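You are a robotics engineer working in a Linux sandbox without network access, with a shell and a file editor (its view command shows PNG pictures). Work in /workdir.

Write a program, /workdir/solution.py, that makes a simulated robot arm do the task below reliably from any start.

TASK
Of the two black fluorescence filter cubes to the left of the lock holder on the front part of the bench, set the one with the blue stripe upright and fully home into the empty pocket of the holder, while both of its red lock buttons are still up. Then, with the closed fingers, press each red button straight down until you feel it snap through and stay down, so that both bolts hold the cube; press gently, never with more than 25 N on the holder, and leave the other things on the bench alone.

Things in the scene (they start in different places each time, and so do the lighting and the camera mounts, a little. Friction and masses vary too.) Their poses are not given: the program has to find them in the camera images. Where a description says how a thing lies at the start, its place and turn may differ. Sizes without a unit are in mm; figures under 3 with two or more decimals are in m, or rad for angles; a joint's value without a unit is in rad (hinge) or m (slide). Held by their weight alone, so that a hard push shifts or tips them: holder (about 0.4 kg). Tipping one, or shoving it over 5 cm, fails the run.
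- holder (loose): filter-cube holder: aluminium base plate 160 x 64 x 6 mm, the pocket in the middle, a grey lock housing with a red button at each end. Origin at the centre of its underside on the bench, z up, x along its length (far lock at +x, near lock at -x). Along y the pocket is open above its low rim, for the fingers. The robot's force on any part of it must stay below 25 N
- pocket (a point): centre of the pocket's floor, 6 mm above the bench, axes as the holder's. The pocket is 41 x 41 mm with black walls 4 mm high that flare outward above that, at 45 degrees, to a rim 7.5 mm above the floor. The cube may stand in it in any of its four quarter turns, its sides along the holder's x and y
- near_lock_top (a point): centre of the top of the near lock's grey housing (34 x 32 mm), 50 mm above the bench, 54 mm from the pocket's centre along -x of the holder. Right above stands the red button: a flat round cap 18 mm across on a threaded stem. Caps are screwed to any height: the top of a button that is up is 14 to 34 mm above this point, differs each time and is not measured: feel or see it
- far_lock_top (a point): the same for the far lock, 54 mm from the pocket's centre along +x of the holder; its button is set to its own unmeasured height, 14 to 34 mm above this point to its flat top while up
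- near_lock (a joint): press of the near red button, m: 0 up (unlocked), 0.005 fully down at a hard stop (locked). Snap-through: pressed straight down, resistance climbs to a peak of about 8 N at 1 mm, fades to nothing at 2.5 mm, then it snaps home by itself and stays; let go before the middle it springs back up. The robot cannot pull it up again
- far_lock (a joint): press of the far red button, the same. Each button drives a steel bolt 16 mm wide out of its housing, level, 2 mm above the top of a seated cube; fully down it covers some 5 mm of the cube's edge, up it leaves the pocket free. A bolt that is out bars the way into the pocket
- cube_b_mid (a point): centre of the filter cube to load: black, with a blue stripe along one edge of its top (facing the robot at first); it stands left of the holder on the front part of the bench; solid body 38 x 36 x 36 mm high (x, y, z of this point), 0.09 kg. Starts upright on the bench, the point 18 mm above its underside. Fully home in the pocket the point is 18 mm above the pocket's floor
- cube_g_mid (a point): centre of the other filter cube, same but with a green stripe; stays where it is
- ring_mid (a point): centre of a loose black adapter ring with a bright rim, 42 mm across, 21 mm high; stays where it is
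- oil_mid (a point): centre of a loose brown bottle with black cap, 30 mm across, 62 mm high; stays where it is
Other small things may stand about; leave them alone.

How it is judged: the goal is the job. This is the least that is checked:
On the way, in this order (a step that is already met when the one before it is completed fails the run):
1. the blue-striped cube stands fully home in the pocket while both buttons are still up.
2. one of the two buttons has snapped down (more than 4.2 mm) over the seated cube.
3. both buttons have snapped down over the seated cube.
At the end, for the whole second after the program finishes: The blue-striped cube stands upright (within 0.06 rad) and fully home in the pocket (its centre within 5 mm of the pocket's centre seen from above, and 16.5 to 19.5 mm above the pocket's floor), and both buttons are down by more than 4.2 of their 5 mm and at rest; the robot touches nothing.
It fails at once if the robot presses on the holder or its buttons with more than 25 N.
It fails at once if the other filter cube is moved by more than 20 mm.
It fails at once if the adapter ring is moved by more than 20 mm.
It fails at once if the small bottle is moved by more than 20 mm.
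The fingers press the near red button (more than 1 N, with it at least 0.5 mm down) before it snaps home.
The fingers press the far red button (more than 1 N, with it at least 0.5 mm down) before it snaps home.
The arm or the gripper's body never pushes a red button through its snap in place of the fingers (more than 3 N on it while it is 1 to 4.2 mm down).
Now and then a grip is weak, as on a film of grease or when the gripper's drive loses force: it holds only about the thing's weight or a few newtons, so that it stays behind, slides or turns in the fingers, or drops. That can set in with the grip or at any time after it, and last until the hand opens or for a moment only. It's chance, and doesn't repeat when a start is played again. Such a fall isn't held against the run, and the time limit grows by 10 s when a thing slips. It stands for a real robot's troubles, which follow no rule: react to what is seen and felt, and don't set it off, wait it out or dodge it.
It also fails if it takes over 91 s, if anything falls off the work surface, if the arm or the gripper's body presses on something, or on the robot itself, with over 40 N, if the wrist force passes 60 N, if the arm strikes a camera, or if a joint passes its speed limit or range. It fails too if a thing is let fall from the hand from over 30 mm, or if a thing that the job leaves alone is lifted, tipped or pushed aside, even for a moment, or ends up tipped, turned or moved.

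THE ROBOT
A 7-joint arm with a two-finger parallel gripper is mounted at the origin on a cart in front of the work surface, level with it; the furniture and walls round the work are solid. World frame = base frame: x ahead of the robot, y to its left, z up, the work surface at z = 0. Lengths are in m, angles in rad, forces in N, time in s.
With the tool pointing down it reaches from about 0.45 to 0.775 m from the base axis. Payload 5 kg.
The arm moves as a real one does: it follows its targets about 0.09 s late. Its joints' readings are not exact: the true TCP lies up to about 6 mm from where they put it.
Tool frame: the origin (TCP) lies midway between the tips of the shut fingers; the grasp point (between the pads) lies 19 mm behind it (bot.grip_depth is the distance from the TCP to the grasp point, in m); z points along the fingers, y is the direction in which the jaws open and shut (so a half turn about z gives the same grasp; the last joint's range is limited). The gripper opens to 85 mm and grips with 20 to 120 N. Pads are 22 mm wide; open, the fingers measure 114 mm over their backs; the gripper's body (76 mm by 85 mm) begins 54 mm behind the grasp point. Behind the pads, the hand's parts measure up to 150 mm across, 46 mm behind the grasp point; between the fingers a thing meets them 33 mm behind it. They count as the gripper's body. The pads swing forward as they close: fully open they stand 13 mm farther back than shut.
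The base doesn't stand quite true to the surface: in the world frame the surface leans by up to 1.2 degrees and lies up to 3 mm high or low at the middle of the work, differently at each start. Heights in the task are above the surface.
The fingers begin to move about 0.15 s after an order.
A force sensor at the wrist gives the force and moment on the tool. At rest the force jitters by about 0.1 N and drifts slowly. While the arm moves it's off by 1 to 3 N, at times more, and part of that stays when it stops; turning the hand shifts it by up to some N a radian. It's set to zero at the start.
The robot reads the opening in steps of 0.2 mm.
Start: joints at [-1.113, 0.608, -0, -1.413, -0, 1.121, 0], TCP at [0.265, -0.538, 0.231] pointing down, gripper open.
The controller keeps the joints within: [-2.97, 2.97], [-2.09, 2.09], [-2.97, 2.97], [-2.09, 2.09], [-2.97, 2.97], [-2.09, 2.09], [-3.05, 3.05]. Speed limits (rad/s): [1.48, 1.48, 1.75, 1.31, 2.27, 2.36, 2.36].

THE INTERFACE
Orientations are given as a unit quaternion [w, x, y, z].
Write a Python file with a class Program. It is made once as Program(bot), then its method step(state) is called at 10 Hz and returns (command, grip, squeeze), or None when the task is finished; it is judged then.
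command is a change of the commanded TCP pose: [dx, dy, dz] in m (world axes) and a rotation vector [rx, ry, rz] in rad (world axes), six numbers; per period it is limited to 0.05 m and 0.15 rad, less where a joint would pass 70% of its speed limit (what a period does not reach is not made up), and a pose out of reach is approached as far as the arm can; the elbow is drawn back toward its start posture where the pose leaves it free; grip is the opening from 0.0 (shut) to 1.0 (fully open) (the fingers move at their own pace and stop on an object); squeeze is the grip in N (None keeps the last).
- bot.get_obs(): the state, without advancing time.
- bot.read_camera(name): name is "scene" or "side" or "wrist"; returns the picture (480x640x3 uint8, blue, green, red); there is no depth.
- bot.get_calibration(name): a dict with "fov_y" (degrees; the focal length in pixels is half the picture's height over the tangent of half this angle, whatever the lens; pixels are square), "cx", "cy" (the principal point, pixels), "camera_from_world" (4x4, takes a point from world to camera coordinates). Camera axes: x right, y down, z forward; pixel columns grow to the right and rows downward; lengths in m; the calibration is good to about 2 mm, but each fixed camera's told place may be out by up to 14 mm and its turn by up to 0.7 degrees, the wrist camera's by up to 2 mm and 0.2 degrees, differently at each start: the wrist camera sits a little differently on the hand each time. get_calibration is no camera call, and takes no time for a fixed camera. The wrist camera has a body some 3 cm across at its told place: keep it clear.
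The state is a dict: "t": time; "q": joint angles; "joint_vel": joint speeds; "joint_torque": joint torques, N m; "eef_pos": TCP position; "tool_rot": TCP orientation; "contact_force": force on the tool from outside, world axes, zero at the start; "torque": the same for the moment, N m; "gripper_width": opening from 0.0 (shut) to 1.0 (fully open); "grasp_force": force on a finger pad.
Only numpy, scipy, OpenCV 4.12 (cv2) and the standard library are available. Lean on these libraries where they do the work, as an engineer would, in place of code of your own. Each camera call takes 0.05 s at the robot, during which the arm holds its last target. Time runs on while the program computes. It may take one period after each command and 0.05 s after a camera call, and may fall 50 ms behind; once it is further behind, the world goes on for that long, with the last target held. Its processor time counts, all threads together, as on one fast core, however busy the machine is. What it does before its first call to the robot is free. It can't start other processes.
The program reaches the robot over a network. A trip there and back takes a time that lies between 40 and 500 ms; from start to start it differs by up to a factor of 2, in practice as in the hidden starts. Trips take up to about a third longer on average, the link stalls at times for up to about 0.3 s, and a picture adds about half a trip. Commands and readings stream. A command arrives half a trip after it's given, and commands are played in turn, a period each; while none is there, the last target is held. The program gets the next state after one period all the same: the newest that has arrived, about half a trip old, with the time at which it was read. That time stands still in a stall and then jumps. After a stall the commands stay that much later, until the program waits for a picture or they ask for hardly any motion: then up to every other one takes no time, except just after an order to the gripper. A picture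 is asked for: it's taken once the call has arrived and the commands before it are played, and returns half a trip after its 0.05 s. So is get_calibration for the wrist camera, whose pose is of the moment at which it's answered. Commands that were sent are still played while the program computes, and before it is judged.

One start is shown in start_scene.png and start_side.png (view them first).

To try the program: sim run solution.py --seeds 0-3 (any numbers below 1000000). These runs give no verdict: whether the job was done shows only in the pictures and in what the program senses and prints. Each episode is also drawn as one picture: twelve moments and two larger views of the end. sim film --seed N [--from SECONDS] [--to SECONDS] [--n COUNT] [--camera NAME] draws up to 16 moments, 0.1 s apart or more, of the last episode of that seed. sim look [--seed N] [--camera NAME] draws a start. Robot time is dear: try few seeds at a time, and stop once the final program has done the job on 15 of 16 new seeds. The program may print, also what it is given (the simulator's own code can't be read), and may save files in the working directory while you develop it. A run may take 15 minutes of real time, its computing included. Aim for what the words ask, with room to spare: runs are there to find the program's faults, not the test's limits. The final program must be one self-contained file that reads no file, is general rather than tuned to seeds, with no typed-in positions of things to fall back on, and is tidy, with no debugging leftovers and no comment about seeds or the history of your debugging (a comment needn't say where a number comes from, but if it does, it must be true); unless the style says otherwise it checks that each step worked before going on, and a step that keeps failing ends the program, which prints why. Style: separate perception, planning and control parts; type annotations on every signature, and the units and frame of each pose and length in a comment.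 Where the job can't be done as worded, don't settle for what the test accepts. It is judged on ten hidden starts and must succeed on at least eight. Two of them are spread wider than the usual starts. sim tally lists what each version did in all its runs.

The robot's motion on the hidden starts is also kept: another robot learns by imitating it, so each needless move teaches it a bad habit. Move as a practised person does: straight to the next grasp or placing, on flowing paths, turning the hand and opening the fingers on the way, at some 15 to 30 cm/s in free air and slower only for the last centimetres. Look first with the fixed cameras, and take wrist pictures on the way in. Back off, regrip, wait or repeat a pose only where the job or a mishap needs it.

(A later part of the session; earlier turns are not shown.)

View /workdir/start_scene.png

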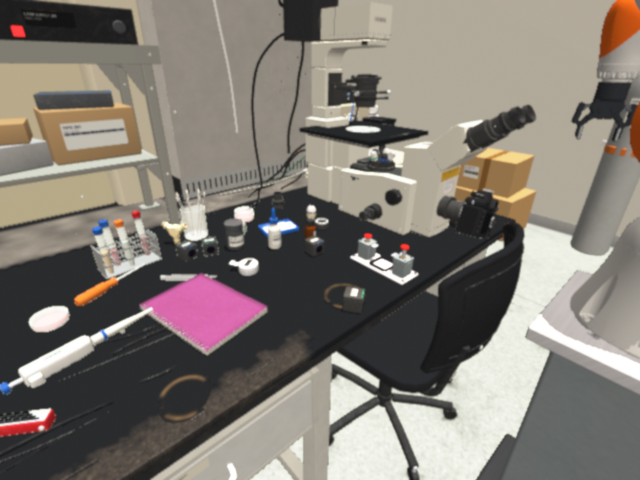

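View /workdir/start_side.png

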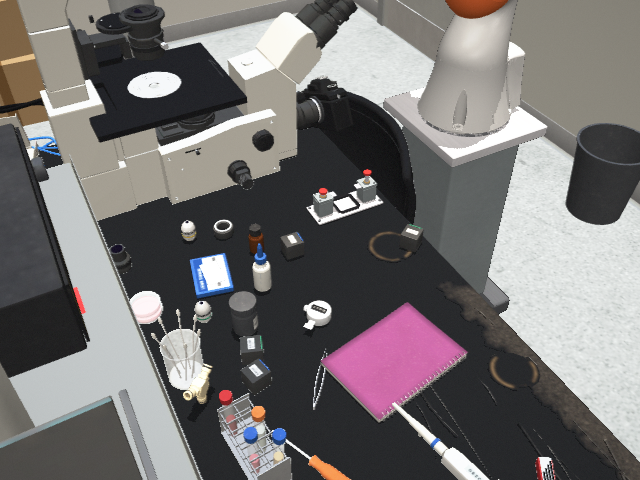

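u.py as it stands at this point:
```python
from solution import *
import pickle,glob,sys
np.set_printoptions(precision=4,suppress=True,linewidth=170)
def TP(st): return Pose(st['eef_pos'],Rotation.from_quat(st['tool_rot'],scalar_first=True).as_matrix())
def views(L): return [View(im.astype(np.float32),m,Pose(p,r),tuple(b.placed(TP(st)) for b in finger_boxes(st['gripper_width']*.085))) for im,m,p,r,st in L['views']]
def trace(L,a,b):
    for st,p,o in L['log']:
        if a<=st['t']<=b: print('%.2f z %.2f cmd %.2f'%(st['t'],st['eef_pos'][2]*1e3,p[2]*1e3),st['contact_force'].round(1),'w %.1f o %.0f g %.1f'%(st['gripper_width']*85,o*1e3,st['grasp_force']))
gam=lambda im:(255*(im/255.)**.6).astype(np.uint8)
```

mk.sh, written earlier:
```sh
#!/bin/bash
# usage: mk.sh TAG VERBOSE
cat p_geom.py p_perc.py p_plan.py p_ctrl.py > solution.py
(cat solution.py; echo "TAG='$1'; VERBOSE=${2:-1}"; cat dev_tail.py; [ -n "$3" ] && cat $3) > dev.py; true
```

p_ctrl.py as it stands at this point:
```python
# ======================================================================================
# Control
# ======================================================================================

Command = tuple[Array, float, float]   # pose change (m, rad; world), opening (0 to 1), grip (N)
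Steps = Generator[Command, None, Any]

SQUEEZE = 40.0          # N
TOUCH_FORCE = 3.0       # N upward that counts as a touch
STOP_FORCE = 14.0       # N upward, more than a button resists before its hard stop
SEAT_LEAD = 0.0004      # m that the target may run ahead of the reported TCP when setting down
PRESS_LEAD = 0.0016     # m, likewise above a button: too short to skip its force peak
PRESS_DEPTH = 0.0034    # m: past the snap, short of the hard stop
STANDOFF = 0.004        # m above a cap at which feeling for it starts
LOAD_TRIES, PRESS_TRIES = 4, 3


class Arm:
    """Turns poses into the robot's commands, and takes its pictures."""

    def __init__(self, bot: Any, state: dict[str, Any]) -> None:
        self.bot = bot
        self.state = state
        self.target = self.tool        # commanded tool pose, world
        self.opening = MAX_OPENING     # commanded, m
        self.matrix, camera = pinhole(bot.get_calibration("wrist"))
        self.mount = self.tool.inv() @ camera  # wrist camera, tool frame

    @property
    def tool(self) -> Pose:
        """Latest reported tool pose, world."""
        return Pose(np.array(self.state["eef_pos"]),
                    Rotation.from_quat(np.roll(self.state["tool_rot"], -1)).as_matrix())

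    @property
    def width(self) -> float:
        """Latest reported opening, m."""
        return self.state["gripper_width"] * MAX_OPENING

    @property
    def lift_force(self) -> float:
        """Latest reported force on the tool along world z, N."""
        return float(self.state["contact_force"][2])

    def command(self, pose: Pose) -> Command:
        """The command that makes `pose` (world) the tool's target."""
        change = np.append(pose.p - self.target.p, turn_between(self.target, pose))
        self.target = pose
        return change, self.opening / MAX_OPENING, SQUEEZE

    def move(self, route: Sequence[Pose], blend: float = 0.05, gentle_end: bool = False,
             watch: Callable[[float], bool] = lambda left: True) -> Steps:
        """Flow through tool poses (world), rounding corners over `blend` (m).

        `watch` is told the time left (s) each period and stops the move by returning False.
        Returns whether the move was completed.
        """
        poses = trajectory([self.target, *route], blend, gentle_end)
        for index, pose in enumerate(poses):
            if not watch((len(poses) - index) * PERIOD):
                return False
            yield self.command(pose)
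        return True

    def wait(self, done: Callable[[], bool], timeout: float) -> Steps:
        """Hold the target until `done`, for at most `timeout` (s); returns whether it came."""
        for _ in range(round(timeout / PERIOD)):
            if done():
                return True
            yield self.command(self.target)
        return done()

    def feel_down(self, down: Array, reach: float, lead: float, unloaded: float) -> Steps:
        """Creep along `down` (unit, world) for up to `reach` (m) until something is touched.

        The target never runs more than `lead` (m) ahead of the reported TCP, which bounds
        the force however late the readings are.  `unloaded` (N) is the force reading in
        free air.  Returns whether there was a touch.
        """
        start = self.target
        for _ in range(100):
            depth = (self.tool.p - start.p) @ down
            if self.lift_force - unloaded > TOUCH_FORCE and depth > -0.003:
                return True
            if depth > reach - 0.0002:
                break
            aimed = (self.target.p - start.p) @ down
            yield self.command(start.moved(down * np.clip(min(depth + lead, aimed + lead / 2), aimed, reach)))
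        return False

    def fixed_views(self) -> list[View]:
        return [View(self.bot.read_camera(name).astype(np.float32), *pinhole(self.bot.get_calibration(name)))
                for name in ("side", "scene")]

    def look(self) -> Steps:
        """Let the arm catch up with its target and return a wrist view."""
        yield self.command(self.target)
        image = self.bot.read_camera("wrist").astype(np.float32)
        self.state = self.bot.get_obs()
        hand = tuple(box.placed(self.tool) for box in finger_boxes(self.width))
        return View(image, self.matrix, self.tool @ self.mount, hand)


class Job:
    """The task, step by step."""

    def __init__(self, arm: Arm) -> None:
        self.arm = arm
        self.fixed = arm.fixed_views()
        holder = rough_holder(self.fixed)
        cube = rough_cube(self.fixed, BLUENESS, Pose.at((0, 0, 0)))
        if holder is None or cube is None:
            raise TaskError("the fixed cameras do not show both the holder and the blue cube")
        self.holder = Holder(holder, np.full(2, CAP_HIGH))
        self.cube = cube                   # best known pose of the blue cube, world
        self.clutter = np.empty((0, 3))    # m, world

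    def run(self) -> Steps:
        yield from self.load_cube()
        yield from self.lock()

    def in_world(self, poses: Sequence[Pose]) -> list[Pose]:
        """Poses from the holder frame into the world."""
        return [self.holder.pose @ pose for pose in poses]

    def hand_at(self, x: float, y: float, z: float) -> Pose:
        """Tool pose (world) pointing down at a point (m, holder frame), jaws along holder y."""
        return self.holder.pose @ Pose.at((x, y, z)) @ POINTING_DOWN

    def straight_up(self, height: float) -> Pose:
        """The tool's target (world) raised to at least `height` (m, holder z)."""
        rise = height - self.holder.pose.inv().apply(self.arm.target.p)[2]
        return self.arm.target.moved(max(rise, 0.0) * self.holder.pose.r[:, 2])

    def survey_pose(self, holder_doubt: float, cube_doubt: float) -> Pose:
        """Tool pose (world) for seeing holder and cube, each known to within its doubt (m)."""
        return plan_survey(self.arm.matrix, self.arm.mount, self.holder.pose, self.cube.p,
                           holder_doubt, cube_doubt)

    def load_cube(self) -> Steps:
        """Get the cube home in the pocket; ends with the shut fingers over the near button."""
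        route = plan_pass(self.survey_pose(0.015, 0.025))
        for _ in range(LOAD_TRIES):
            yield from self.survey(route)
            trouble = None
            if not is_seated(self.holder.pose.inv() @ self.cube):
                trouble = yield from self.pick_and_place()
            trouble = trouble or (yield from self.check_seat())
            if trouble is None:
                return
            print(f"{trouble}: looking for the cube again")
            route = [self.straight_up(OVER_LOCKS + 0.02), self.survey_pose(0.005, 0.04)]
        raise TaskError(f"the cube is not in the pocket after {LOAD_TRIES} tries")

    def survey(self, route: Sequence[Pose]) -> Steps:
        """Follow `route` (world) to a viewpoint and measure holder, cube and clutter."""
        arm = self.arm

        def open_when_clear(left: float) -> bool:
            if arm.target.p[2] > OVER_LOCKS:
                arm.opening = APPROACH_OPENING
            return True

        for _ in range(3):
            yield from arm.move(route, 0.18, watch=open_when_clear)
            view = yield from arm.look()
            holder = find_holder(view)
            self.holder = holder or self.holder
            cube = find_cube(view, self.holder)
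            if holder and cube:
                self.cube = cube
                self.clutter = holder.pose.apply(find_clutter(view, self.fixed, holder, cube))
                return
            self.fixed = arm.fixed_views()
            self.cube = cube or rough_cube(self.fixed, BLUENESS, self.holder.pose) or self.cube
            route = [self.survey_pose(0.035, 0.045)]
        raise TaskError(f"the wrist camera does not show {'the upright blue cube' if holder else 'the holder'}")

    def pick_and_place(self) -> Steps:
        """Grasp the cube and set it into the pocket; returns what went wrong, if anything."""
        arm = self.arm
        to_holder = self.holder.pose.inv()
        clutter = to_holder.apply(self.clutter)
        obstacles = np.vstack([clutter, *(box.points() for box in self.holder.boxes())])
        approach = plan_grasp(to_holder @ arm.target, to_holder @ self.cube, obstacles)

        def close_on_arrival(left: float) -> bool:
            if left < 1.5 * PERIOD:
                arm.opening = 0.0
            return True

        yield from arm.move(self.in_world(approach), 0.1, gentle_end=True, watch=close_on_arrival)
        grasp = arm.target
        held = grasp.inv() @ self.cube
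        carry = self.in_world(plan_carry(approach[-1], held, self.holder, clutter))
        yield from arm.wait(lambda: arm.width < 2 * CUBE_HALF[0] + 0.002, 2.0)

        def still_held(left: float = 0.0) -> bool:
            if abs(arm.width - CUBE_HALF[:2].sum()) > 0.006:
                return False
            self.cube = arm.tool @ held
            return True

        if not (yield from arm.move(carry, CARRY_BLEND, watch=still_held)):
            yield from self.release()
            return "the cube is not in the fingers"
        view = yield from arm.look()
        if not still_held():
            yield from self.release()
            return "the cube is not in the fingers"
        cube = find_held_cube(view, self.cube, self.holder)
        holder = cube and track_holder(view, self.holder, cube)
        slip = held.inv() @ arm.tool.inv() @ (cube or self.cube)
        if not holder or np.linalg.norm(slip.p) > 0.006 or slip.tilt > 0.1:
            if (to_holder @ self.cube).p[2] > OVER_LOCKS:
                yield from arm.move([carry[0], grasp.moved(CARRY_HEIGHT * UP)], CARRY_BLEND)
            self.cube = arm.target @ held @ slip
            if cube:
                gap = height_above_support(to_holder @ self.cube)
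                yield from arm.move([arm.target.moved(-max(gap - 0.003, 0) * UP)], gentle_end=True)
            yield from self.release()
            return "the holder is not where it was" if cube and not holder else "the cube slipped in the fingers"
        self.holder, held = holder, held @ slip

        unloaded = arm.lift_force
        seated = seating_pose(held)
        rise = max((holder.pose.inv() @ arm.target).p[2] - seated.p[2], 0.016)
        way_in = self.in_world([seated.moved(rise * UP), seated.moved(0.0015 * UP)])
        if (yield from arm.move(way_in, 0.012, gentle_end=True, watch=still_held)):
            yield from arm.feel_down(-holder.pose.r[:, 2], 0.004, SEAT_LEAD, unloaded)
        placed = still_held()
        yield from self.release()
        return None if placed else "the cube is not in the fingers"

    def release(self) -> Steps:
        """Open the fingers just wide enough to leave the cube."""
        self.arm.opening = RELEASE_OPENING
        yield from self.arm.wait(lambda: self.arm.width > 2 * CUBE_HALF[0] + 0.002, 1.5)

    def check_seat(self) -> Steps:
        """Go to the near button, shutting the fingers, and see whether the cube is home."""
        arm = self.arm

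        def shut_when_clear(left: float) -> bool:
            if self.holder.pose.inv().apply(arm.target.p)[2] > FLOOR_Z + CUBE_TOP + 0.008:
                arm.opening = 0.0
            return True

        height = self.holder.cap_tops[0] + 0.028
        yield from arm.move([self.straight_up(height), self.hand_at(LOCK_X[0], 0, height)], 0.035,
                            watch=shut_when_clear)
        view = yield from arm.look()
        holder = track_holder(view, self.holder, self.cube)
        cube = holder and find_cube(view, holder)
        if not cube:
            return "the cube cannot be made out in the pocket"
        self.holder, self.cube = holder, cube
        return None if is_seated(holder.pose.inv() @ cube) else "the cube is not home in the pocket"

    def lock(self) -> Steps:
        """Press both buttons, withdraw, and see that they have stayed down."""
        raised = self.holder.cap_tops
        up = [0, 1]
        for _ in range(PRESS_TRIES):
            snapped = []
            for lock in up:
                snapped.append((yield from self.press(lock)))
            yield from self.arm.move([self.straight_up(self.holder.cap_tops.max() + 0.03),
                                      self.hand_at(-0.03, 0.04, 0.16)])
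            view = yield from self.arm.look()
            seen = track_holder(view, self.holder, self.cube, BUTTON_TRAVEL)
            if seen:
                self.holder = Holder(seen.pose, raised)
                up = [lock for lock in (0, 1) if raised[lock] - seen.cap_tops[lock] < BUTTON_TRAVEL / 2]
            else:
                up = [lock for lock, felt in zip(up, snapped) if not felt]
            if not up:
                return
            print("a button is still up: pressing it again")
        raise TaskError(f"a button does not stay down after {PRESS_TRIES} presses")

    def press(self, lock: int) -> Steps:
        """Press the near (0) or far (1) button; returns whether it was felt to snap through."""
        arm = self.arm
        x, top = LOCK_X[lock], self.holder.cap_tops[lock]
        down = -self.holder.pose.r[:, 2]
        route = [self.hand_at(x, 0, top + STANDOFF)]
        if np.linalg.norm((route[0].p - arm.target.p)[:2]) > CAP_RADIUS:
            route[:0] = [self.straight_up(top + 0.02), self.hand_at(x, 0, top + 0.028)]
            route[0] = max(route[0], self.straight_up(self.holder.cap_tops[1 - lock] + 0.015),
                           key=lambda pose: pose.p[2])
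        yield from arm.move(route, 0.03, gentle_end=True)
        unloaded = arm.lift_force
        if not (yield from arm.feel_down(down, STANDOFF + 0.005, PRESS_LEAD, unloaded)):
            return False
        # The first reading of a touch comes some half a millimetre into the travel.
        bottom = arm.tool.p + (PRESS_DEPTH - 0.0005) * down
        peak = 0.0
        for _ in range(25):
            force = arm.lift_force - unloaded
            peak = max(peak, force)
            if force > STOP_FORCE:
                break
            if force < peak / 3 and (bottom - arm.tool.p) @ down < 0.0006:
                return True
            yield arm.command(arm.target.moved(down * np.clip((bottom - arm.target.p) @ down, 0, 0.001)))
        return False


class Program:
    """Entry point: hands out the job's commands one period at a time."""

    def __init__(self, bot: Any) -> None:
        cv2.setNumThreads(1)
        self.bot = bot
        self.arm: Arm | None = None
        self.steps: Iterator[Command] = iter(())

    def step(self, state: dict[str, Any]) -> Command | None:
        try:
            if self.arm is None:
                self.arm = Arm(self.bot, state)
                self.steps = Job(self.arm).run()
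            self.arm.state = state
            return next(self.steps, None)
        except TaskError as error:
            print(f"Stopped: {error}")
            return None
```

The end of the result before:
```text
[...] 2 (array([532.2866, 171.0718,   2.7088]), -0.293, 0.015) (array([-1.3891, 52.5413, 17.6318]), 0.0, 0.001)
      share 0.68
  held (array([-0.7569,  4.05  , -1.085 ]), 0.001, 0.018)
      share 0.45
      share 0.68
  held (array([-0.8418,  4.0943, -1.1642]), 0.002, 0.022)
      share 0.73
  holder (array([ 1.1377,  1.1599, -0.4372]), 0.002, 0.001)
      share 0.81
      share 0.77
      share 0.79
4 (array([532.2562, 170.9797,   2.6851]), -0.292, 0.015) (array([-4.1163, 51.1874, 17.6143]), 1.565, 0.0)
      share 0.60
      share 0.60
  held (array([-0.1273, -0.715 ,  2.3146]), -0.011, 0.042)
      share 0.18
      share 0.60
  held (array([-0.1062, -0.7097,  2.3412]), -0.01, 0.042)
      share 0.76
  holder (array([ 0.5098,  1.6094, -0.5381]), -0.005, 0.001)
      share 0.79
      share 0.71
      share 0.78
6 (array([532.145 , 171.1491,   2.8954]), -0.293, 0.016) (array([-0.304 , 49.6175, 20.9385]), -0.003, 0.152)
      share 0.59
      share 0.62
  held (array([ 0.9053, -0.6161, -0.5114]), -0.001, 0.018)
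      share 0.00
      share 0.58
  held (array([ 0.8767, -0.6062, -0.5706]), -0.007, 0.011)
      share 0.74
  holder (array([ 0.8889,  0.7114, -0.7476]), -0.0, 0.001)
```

```bash
cd /workdir; cat >> u.py <<'E'
pp=lambda p:((p.p*1e3).round(2),round(p.yaw,3),round(p.tilt,3))
def overlay(v,pose,edges,bl,s=4):
    pts=np.vstack([e.points for e in edges]);px=v.project(pose.apply(pts));vis=v.sees(pose.apply(pts),bl)
    M=match_edges(v,pose,edges,bl,3)
    lo=np.maximum(px.min(0)-15,0).astype(int);hi=np.minimum(px.max(0)+15,[639,479]).astype(int)
    im=cv2.resize(gam(v.image[lo[1]:hi[1],lo[0]:hi[0]]),None,fx=s,fy=s,interpolation=cv2.INTER_CUBIC)
    for a,col in((px[vis],(0,220,0)),(M.pixels,(0,0,255))):
        for u in a: cv2.circle(im,tuple(((u-lo+.5)*s-.5).round().astype(int)),2,col,-1)
    return im
def tile(ims):
    H=max(i.shape[0] for i in ims);return np.hstack([np.pad(i,((0,H-i.shape[0]),(0,4),(0,0))) for i in ims])
E
python3 - <<'E'
from u import *
L=pickle.load(open('d/r_a_1481.pkl','rb'));vs=views(L);o=[]
for i in(0,2,4):
    H=find_holder(vs[i]);v=vs[i+1]
    T=TP(L['views'][i+1][4]);y={0:0,2:np.pi/2,4:0,6:0}[i];ex=T@POINTING_DOWN@Pose.at((0,0,.004),y)
    c=find_held_cube(v,ex,H);o.append(overlay(v,c,cube_edges(c.inv().apply(v.pose.p)),[]))
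cv2.imwrite('d/a.png',tile(o))
E
```

View /workdir/d/a.png

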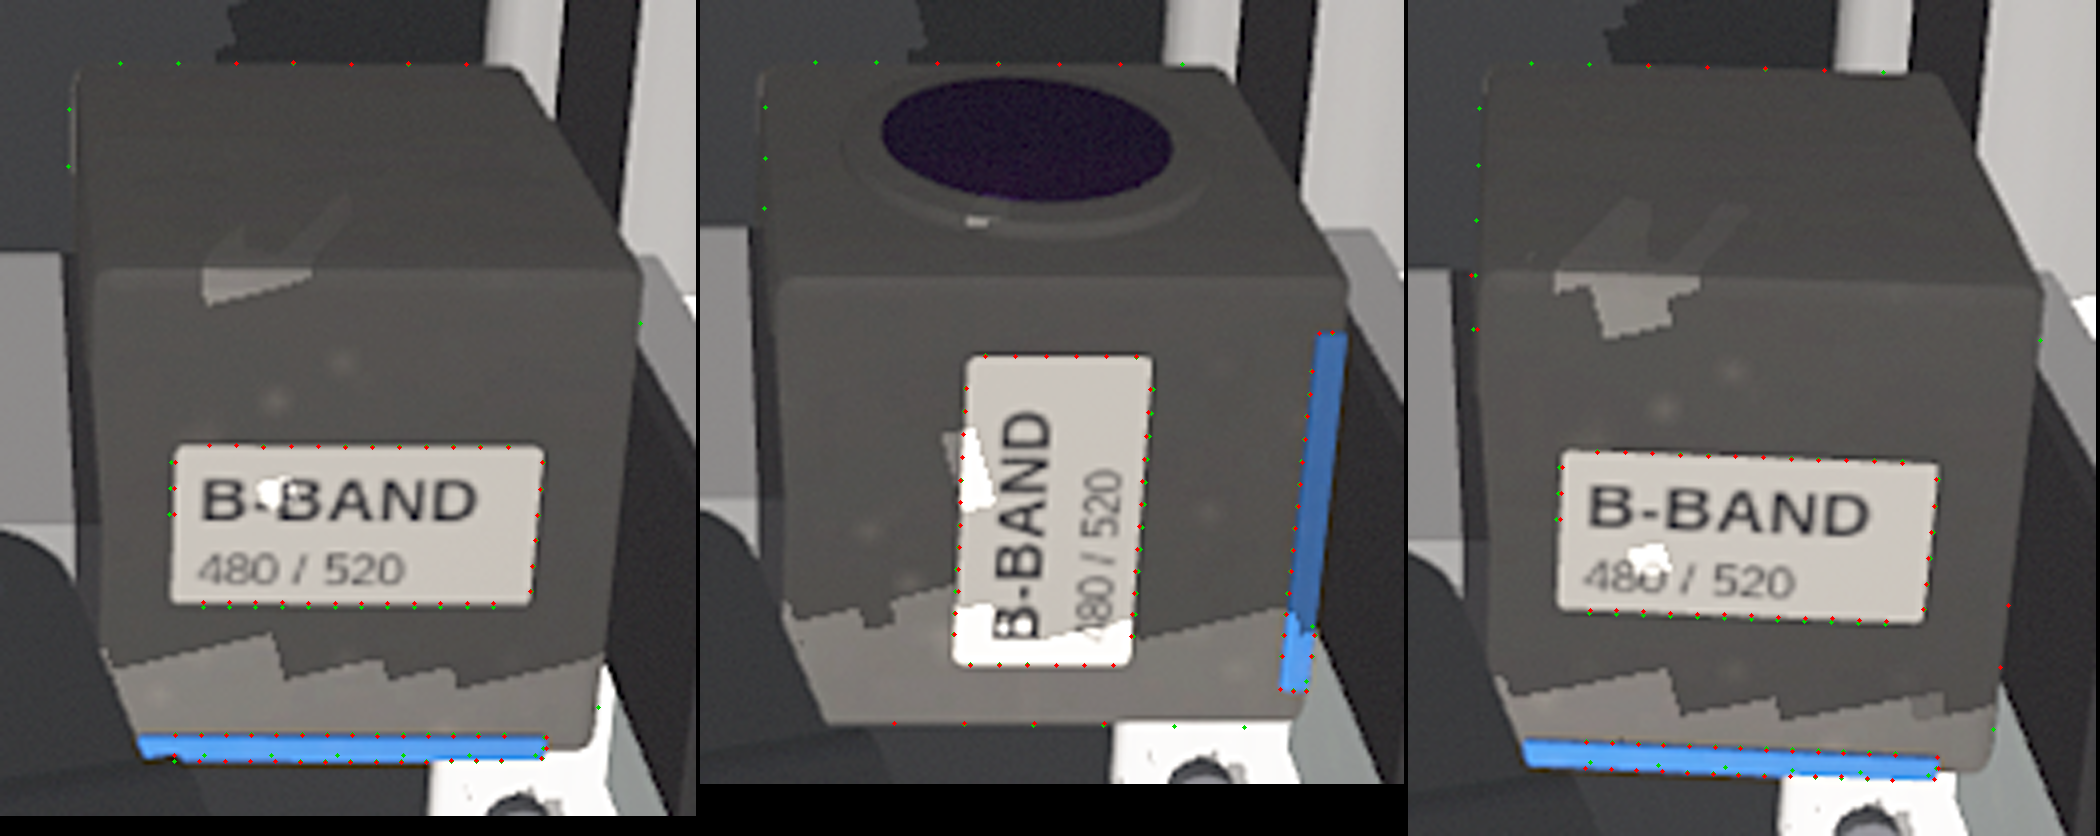

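```bash
cd /workdir; sed -i 's/seated.moved(0.0015 \* UP)/seated.moved(0.003 * UP)/; s/r\[:, 2\], 0.004, SEAT_LEAD/r[:, 2], 0.007, SEAT_LEAD/' p_ctrl.py; ./mk.sh b; sim run dev.py --seeds 2-4
```

```text
seed 2: ran (24.42 s, 0.47 s of it while the program computed)
  peaks (forces smoothed over 0.04 s; joint_speed as a share of its limit): {'wrist_N': 10.69, 'joint_speed': 0.41}
  printed:
    the cube is not home in the pocket: looking for the cube again
    the cube is not home in the pocket: looking for the cube again
    the cube is not home in the pocket: looking for the cube again
    the cube is not home in the pocket: looking for the cube again
    Stopped: the cube is not in the pocket after 4 tries
    d/r_b_1624.pkl
    0.0 plan_survey [538.2 227.2 235. ] yaw -0.300 tilt 3.142 H [541.8 186.4   0. ] yaw -0.332 tilt 0.000 C [0.6145 0.288  0.018 ]
    4.6 look err [-0.02  0.02 -0.  ]
    4.6 fit_model [532.8 171.3   2.3] yaw -0.294 tilt 0.017 lifts [-0.3  7.1] share 0.83 moved [0.3 2.2 2.3] yaw 0.021 tilt 0.017
    4.6 fit_model [607.  273.9  21.5] yaw -1.016 tilt 0.017 lifts [] share 0.85 moved [-0.2 -0.5 -0.9] yaw -0.024 tilt 0.000
    4.6 is_seated False [ 41.5 120.   17.1] yaw -0.723 tilt 0.000
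    4.6 plan_grasp [ 41.5 120.   13.1] yaw -0.723 tilt 3.141 room 0.023
    6.7 plan_carry [(41, 120, 39), (21, 87, 39), (0, 54, 39), (0, 54, 39)]
    8.5 look err [-0.03 -0.01 -0.03]
    8.5 fit_model [546.2 222.5  46.4] yaw -0.295 tilt 0.018 lifts [] share 0.64 moved [-1.7 -0.3  0.2] yaw -0.002 tilt 0.009
    8.5 fit_model [533.5 171.8   2.1] yaw -0.291 tilt 0.017 lifts [0. 0.] share 0.76 moved [ 0.5  0.7 -0.2] yaw 0.003 tilt 0.001
    12.9 feel True depth 3.41 F 5.2 unl -1.0 dt 3.3
    14.5 look err [0.   0.01 0.01]
    14.5 fit_model [532.9 171.4   1.9] yaw -0.294 tilt 0.017 lifts [-0.  0.] share 0.73 moved [-0.5 -0.6 -0.1] yaw -0.003 tilt 0.000
    14.5 fit_model [533.4 170.7  25.7] yaw -0.284 tilt 0.031 lifts [] share 0.75 moved [ 0.7 -1.  -0.3] yaw -0.060 tilt 0.020
    14.5 fit_model [533.9 171.9  26.4] yaw -0.295 tilt 0.097 lifts [] share 0.82 moved [ 0.4 -0.2 -3.6] yaw -0.070 tilt 0.080
    14.5 is_seated False [ 0.9  1.2 24.4] yaw -0.001 tilt 0.080
    14.5 plan_survey [523.4 231.6 185. ] yaw -0.300 tilt 3.142 H [532.9 171.4   1.9] yaw -0.294 tilt 0.017 C [0.5339 0.1719 0.0264]
    15.8 look err [ 0.   -0.   -0.01]
    15.8 fit_model [532.6 171.5   2.3] yaw -0.293 tilt 0.018 lifts [-0.4  7. ] share 0.69 moved [-0.   2.5  2.3] yaw 0.025 tilt 0.018
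    15.8 fit_model [532.9 170.6  26.4] yaw -0.297 tilt 0.018 lifts [] share 0.61 moved [0.4 0.6 0.1] yaw -0.003 tilt 0.001
    15.8 fit_model [534.3 172.1  29.5] yaw -0.298 tilt 0.078 lifts [] share 0.65 moved [ 0.6  1.3 -0.8] yaw -0.004 tilt 0.061
    15.8 is_seated True [ 0.6 -0.4 24.1] yaw -0.003 tilt 0.001
    17.2 look err [-0.01 -0.01  0.  ]
    17.2 fit_model [532.9 171.3   1.5] yaw -0.295 tilt 0.017 lifts [-0.  0.] share 0.71 moved [ 0.4 -0.1 -0.7] yaw -0.001 tilt 0.000
    17.2 fit_model [533.7 170.6  25.4] yaw -0.282 tilt 0.035 lifts [] share 0.76 moved [ 0.9 -1.  -0.2] yaw -0.057 tilt 0.027
    17.2 fit_model [534.2 171.8  26.1] yaw -0.292 tilt 0.099 lifts [] share 0.82 moved [ 0.6 -0.1 -3.4] yaw -0.066 tilt 0.082
    17.2 is_seated False [ 1.1  1.3 24.6] yaw 0.003 tilt 0.082
    17.2 plan_survey [523.5 231.6 185. ] yaw -0.300 tilt 3.142 H [532.9 171.3   1.5] yaw -0.295 tilt 0.017 C [0.5342 0.1718 0.0261]
    18.6 look err [-0.  0. -0.]
    18.6 fit_model [532.5 171.5   2.2] yaw -0.293 tilt 0.017 lifts [-0.4  7.1] share 0.68 moved [-0.   2.5  2.2] yaw 0.024 tilt 0.017
    18.6 fit_model [532.8 170.6  26.3] yaw -0.294 tilt 0.017 lifts [] share 0.62 moved [0.5 0.7 0.1] yaw 0.069 tilt 0.001
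    18.6 fit_model [534.3 172.1  29.3] yaw -0.296 tilt 0.078 lifts [] share 0.67 moved [ 0.6  1.4 -0.9] yaw 0.067 tilt 0.061
    18.6 is_seated True [ 0.6 -0.4 24.1] yaw -0.001 tilt 0.001
    20.0 look err [-0.01 -0.01  0.  ]
    20.0 fit_model [532.9 171.4   1.6] yaw -0.294 tilt 0.017 lifts [-0.  0.] share 0.72 moved [ 0.4 -0.  -0.6] yaw -0.001 tilt 0.000
    20.0 fit_model [533.6 170.7  25.4] yaw -0.282 tilt 0.033 lifts [] share 0.76 moved [ 0.9 -0.8 -0.2] yaw -0.057 tilt 0.026
    20.0 fit_model [534.2 171.9  26.3] yaw -0.292 tilt 0.099 lifts [] share 0.82 moved [ 0.6  0.  -3.3] yaw -0.067 tilt 0.082
    20.0 is_seated False [ 1.1  1.3 24.6] yaw 0.003 tilt 0.082
    20.0 plan_survey [523.5 231.6 185. ] yaw -0.300 tilt 3.142 H [532.9 171.4   1.6] yaw -0.294 tilt 0.017 C [0.5342 0.1719 0.0263]
    21.3 look err [-0.    0.   -0.01]
    21.3 fit_model [532.5 171.5   2.2] yaw -0.293 tilt 0.017 lifts [-0.3  7.2] share 0.69 moved [-0.   2.5  2.2] yaw 0.024 tilt 0.017
    21.3 fit_model [532.8 170.6  26.2] yaw -0.294 tilt 0.017 lifts [] share 0.62 moved [0.5 0.7 0.1] yaw 0.069 tilt 0.001
    21.3 fit_model [534.3 172.1  29.2] yaw -0.297 tilt 0.080 lifts [] share 0.67 moved [ 0.6  1.4 -1. ] yaw 0.067 tilt 0.063
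    21.3 is_seated True [ 0.6 -0.4 24.1] yaw -0.001 tilt 0.001
    22.7 look err [-0.   -0.02 -0.  ]
    22.7 fit_model [532.9 171.4   1.6] yaw -0.295 tilt 0.017 lifts [-0.  0.] share 0.72 moved [ 0.4 -0.  -0.6] yaw -0.001 tilt 0.000
    22.7 fit_model [533.6 170.7  25.3] yaw -0.282 tilt 0.034 lifts [] share 0.77 moved [ 0.9 -0.9 -0.3] yaw -0.057 tilt 0.027
    22.7 fit_model [534.2 171.9  26.3] yaw -0.292 tilt 0.099 lifts [] share 0.82 moved [ 0.6  0.  -3.3] yaw -0.067 tilt 0.083
    22.7 is_seated False [ 1.1  1.3 24.6] yaw 0.003 tilt 0.083
    22.7 plan_survey [523.6 231.7 185. ] yaw -0.300 tilt 3.142 H [532.9 171.4   1.6] yaw -0.295 tilt 0.017 C [0.5342 0.1719 0.0263]
seed 3: ran (14.92 s, 0.07 s of it while the program computed)
  peaks (forces smoothed over 0.04 s; joint_speed as a share of its limit): {'wrist_N': 10.05, 'joint_speed': 0.46}
  printed:
    the cube slipped in the fingers: looking for the cube again
    Traceback (most recent call last):
      File "/workdir/dev.py", line 1184, in step
        r = _step(self, state)
      File "/workdir/dev.py", line 1134, in step
        return next(self.steps, None)
      File "/workdir/dev.py", line 928, in run
        yield from self.load_cube()
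      File "/workdir/dev.py", line 956, in load_cube
        trouble = yield from self.pick_and_place()
                  ^^^^^^^^^^^^^^^^^^^^^^^^^^^^^^^^
      File "/workdir/dev.py", line 1004, in pick_and_place
        carry = self.in_world(plan_carry(approach[-1], held, self.holder, clutter))
                              ~~~~~~~~~~^^^^^^^^^^^^^^^^^^^^^^^^^^^^^^^^^^^^^^^^^^
      File "/workdir/dev.py", line 1151, in g
        r = f(*a, **k); _say(name, show(r, *a)); return r
      File "/workdir/dev.py", line 786, in plan_carry
        if clearance(aloft, boxes, obstacles) > wanted:
           ~~~~~~~~~^^^^^^^^^^^^^^^^^^^^^^^^^
      File "/workdir/dev.py", line 694, in clearance
        points = np.vstack([tool.inv().apply(obstacles) for tool in tools])
    ValueError: need at least one array to concatenate
    
    d/r_b_1626.pkl
    0.0 plan_survey [490.8 231.6 235. ] yaw 0.000 tilt 3.142 H [506.8 112.6   0. ] yaw 0.136 tilt 0.000 C [0.4749 0.4106 0.018 ]
    4.6 look err [-0.02  0.02  0.  ]
    4.6 fit_model [506.1 106.5  -0.1] yaw 0.052 tilt 0.027 lifts [ 8.6 -4.7] share 0.87 moved [ 2.7  0.7 -0.1] yaw -0.048 tilt 0.027
    4.6 fit_model [475.3 402.7  19.8] yaw -0.316 tilt 0.026 lifts [] share 0.77 moved [-0.5  1.  -1.1] yaw 0.050 tilt 0.001
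    4.6 is_seated False [-14.8 297.6  16.9] yaw -0.368 tilt 0.001
    4.6 plan_grasp [-14.8 297.6  12.9] yaw -0.368 tilt 3.141 room 0.009
    6.6 plan_carry [(-15, 298, 39), (-7, 176, 39), (0, 54, 39), (0, 54, 39)]
    8.7 look err [-0.02 -0.01 -0.02]
    8.7 fit_model [502.2 159.9  43.5] yaw 0.052 tilt 0.027 lifts [] share 0.00 moved [0. 0. 0.] yaw 0.000 tilt 0.000
    8.7 fit_model [502.1 160.   31. ] yaw 0.052 tilt 0.036 lifts [] share 0.77 moved [-3.3 -1.3 -4.5] yaw -0.070 tilt 0.011
    8.7 fit_model [507.3 106.6   0.4] yaw 0.053 tilt 0.027 lifts [ 0. -0.] share 0.71 moved [1.2 0.  0.4] yaw 0.001 tilt 0.000
    9.7 plan_survey [484.1 203.2 210. ] yaw 0.000 tilt 3.142 H [506.1 106.5  -0.1] yaw 0.052 tilt 0.027 C [0.5021 0.16   0.031 ]
    10.9 look err [0.01 0.01 0.  ]
    10.9 fit_model [505.7 106.6   0.1] yaw 0.051 tilt 0.026 lifts [ 8.5 -5. ] share 0.82 moved [2.7 0.8 0.1] yaw -0.043 tilt 0.026
    10.9 fit_model [502.6 160.4  17. ] yaw -0.006 tilt 0.026 lifts [] share 0.80 moved [-0.4  0.2 -1.7] yaw 0.013 tilt 0.000
    10.9 fit_model [502.4 160.2  16. ] yaw -0.007 tilt 0.030 lifts [] share 0.82 moved [-1.5 -0.9 -6.6] yaw 0.012 tilt 0.006
    10.9 is_seated False [ 0.  54.  16.3] yaw -0.057 tilt 0.000
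    10.9 plan_grasp [ 0.  54.  12.3] yaw 1.514 tilt 3.141 room 0.010
seed 4: ran (39.92 s, 0.63 s of it while the program computed)
  peaks (forces smoothed over 0.04 s; joint_speed as a share of its limit): {'wrist_N': 27.53, 'joint_speed': 0.53}
  printed:
    the cube is not home in the pocket: looking for the cube again
    the cube is not home in the pocket: looking for the cube again
    the cube slipped in the fingers: looking for the cube again
    d/r_b_1625.pkl
    0.0 plan_survey [592.4 270.3 235. ] yaw -0.300 tilt 3.142 H [589.2 202.3   0. ] yaw -0.235 tilt 0.000 C [0.5955 0.3983 0.018 ]
    4.6 look err [-0.03  0.02 -0.02]
    4.6 fit_model [583.5 206.3   6.7] yaw -0.298 tilt 0.005 lifts [7.7 1.1] share 0.89 moved [2.5 2.7 6.7] yaw -0.017 tilt 0.005
    4.6 fit_model [592.7 396.9  24.9] yaw -0.015 tilt 0.005 lifts [] share 0.65 moved [-0.1  1.3  0. ] yaw 0.074 tilt 0.000
    4.6 fit_model [715.2 327.9  24.2] yaw -2.602 tilt 0.005 lifts [] share 0.00 moved [0. 0. 0.] yaw -0.000 tilt 0.000
    4.6 is_seated False [-47.2 184.9  18. ] yaw 0.283 tilt 0.000
    4.6 plan_grasp [-47.3 184.9  14. ] yaw 0.283 tilt 3.141 room 0.030
    6.6 plan_carry [(-47, 185, 39), (-24, 119, 39), (0, 54, 39), (0, 54, 39)]
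    8.3 look err [-0.02 -0.02 -0.02]
    8.3 fit_model [599.5 257.7  48.5] yaw -0.301 tilt 0.017 lifts [] share 0.72 moved [-0.  -0.1 -1.2] yaw -0.004 tilt 0.013
    8.3 fit_model [584.3 206.3   6.7] yaw -0.298 tilt 0.005 lifts [0. 0.] share 0.73 moved [ 0.8  0.3 -0. ] yaw -0.001 tilt 0.000
    12.3 feel True depth 3.54 F 4.4 unl -0.8 dt 3.0
    13.9 look err [ 0.02 -0.01  0.01]
    13.9 fit_model [583.3 206.2   6.3] yaw -0.299 tilt 0.005 lifts [-0.  0.] share 0.78 moved [-1.  -0.4 -0.4] yaw -0.000 tilt 0.000
    13.9 fit_model [584.5 206.   29.9] yaw -0.294 tilt 0.011 lifts [] share 0.73 moved [ 0.6 -1.2 -0.3] yaw -0.065 tilt 0.017
    13.9 fit_model [585.  207.1  30.6] yaw -0.301 tilt 0.072 lifts [] share 0.80 moved [ 0.3 -0.3 -3.7] yaw -0.072 tilt 0.073
    13.9 is_seated False [ 1.2  1.4 24.3] yaw -0.002 tilt 0.073
    13.9 plan_survey [574.1 266.7 185. ] yaw -0.300 tilt 3.142 H [583.3 206.2   6.3] yaw -0.299 tilt 0.005 C [0.585  0.2071 0.0306]
    15.1 look err [-0.    0.01 -0.01]
    15.1 fit_model [583.4 206.3   6.7] yaw -0.298 tilt 0.007 lifts [7.8 2.1] share 0.75 moved [2.3 3.  6.7] yaw -0.018 tilt 0.007
    15.1 fit_model [584.3 206.1  30.6] yaw -0.297 tilt 0.006 lifts [] share 0.63 moved [ 0.2 -1.4 -0.1] yaw -0.069 tilt 0.001
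    15.1 fit_model [585.4 207.3  32.4] yaw -0.300 tilt 0.059 lifts [] share 0.72 moved [ 0.2 -1.  -2.2] yaw -0.072 tilt 0.061
    15.1 is_seated False [ 1.4  1.6 25.8] yaw -0.002 tilt 0.061
    15.1 plan_grasp [ 1.5  1.8 21.8] yaw -0.002 tilt 3.080 room 0.006
    16.7 plan_carry [(1, 2, 39), (0, 2, 39)]
    17.7 look err [-0.02  0.03 -0.04]
    17.7 fit_model [587.8 208.1  51.5] yaw -0.298 tilt 0.025 lifts [] share 0.51 moved [3.4 1.2 1.9] yaw 0.000 tilt 0.029
    17.7 fit_model [581.9 207.4  45.1] yaw -0.298 tilt 0.077 lifts [] share 0.67 moved [2.4 1.4 3.5] yaw 0.069 tilt 0.071
    17.7 fit_model [584.1 206.    6.4] yaw -0.296 tilt 0.007 lifts [ 0. -0.] share 0.75 moved [ 0.8 -0.  -0.3] yaw 0.002 tilt 0.001
    20.2 feel True depth 1.74 F 3.4 unl -0.6 dt 1.7
    21.8 look err [0.01 0.02 0.01]
    21.8 fit_model [583.4 206.    6.2] yaw -0.298 tilt 0.007 lifts [-0.  0.] share 0.79 moved [-0.7 -0.2 -0.2] yaw -0.002 tilt 0.000
    21.8 fit_model [584.2 205.6  30.7] yaw -0.297 tilt 0.034 lifts [] share 0.70 moved [ 1.3 -0.9  0.5] yaw -0.069 tilt 0.042
    21.8 fit_model [584.8 206.9  31.8] yaw -0.304 tilt 0.087 lifts [] share 0.77 moved [ 1.1  0.1 -2.3] yaw -0.076 tilt 0.091
    21.8 is_seated False [ 0.9  1.3 25.7] yaw -0.006 tilt 0.091
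    21.8 plan_survey [574.1 266.5 185. ] yaw -0.300 tilt 3.142 H [583.4 206.    6.2] yaw -0.298 tilt 0.007 C [0.5848 0.2069 0.0318]
    23.0 look err [-0.    0.01 -0.01]
    23.0 fit_model [583.6 206.2   6.8] yaw -0.297 tilt 0.006 lifts [7.6 2.1] share 0.76 moved [2.3 3.  6.8] yaw -0.018 tilt 0.006
    23.0 fit_model [584.2 205.7  31.4] yaw -0.299 tilt 0.026 lifts [] share 0.66 moved [ 1.  -1.4  0.6] yaw -0.072 tilt 0.033
    23.0 fit_model [585.1 207.3  33.1] yaw -0.308 tilt 0.077 lifts [] share 0.73 moved [ 0.7 -0.7 -1.7] yaw -0.080 tilt 0.080
    23.0 is_seated False [ 1.   1.5 26.3] yaw -0.011 tilt 0.080
    23.0 plan_grasp [ 1.1  1.8 22.3] yaw -0.011 tilt 3.062 room 0.006
    24.6 plan_carry [(1, 2, 39), (0, 2, 39)]
    25.6 look err [-0.02  0.03 -0.04]
    25.6 fit_model [580.7 209.9  45.2] yaw -0.274 tilt 0.010 lifts [] share 0.17 moved [-4.   0.9 -4.6] yaw 0.023 tilt 0.003
    25.6 fit_model [593.1 208.   53.4] yaw -0.268 tilt 0.086 lifts [] share 0.60 moved [ 9.   4.7 11.7] yaw 0.099 tilt 0.092
    25.6 fit_model [584.4 206.    6.3] yaw -0.296 tilt 0.006 lifts [ 0. -0.] share 0.80 moved [ 0.8  0.  -0.5] yaw 0.001 tilt 0.001
    26.6 plan_survey [568.3 200.  210. ] yaw 0.000 tilt 3.142 H [583.6 206.2   6.8] yaw -0.297 tilt 0.006 C [0.5931 0.208  0.0534]
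    27.9 look err [0.01 0.01 0.01]
    27.9 fit_model [582.8 206.4   7.4] yaw -0.297 tilt 0.007 lifts [7.3 0.5] share 0.71 moved [2.3 1.1 7.4] yaw -0.009 tilt 0.007
    27.9 fit_model [582.8 208.2  31.3] yaw -0.296 tilt 0.015 lifts [] share 0.68 moved [ 0.2  0.3 -0.1] yaw 0.001 tilt 0.014
    27.9 fit_model [584.1 208.2  33.1] yaw -0.299 tilt 0.058 lifts [] share 0.78 moved [ 0.7  0.2 -2.3] yaw -0.002 tilt 0.064
    27.9 is_seated False [ 0.6  2.2 25.8] yaw -0.002 tilt 0.064
    27.9 plan_grasp [ 0.8  2.3 21.8] yaw -0.002 tilt 3.078 room 0.007
    29.5 plan_carry [(1, 2, 39), (0, 2, 39)]
    30.5 look err [-0.   -0.03 -0.05]
    30.5 fit_model [586.7 208.7  51.3] yaw -0.294 tilt 0.021 lifts [] share 0.57 moved [2.8 1.1 1. ] yaw 0.003 tilt 0.016
    30.5 fit_model [583.2 209.1  47.4] yaw -0.318 tilt 0.071 lifts [] share 0.54 moved [3.7 2.  5.1] yaw -0.021 tilt 0.065
    30.5 fit_model [583.7 206.5   6.8] yaw -0.296 tilt 0.006 lifts [0. 0.] share 0.74 moved [ 0.9  0.3 -0.6] yaw 0.001 tilt 0.004
    31.5 feel True depth -0.83 F 29.6 unl -1.0 dt 0.2
    33.1 look err [ 0.02 -0.01  0.01]
    33.1 fit_model [580.3 207.2   6.4] yaw -0.293 tilt 0.005 lifts [ 0. -0.] share 0.78 moved [-3.4 -0.3 -0.4] yaw 0.003 tilt 0.003
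    33.1 fit_model [579.7 206.1  29.2] yaw -0.298 tilt 0.005 lifts [] share 0.70 moved [ 0.3  1.1 -1.3] yaw 0.064 tilt 0.001
    33.1 fit_model [581.5 207.8  32.3] yaw -0.306 tilt 0.112 lifts [] share 0.69 moved [ 0.8  2.7 -2.1] yaw 0.057 tilt 0.114
    33.1 is_seated True [-0.4 -1.2 22.7] yaw -0.005 tilt 0.001
    34.7 feel True depth 2.26 F 6.9 unl -0.3 dt 0.8
    35.1 press 0 True depth vs vision 1.0 caps [0.0813 0.0745]
    36.8 feel True depth 0.73 F 4.3 unl 0.1 dt 0.5
    37.2 press 1 True depth vs vision -0.6 caps [0.0813 0.0745]
    38.3 look err [0.01 0.01 0.01]
    38.3 fit_model [580.1 207.4   6.5] yaw -0.292 tilt 0.006 lifts [-4.4 -3.7] share 0.86 moved [-0.3  0.1  0.1] yaw 0.001 tilt 0.001
seed 2 drawn, picture: /workdir/pics/film_14_2.png
seed 3 drawn, picture: /workdir/pics/film_14_3.png
seed 4 drawn, picture: /workdir/pics/film_14_4.png
3 run
```

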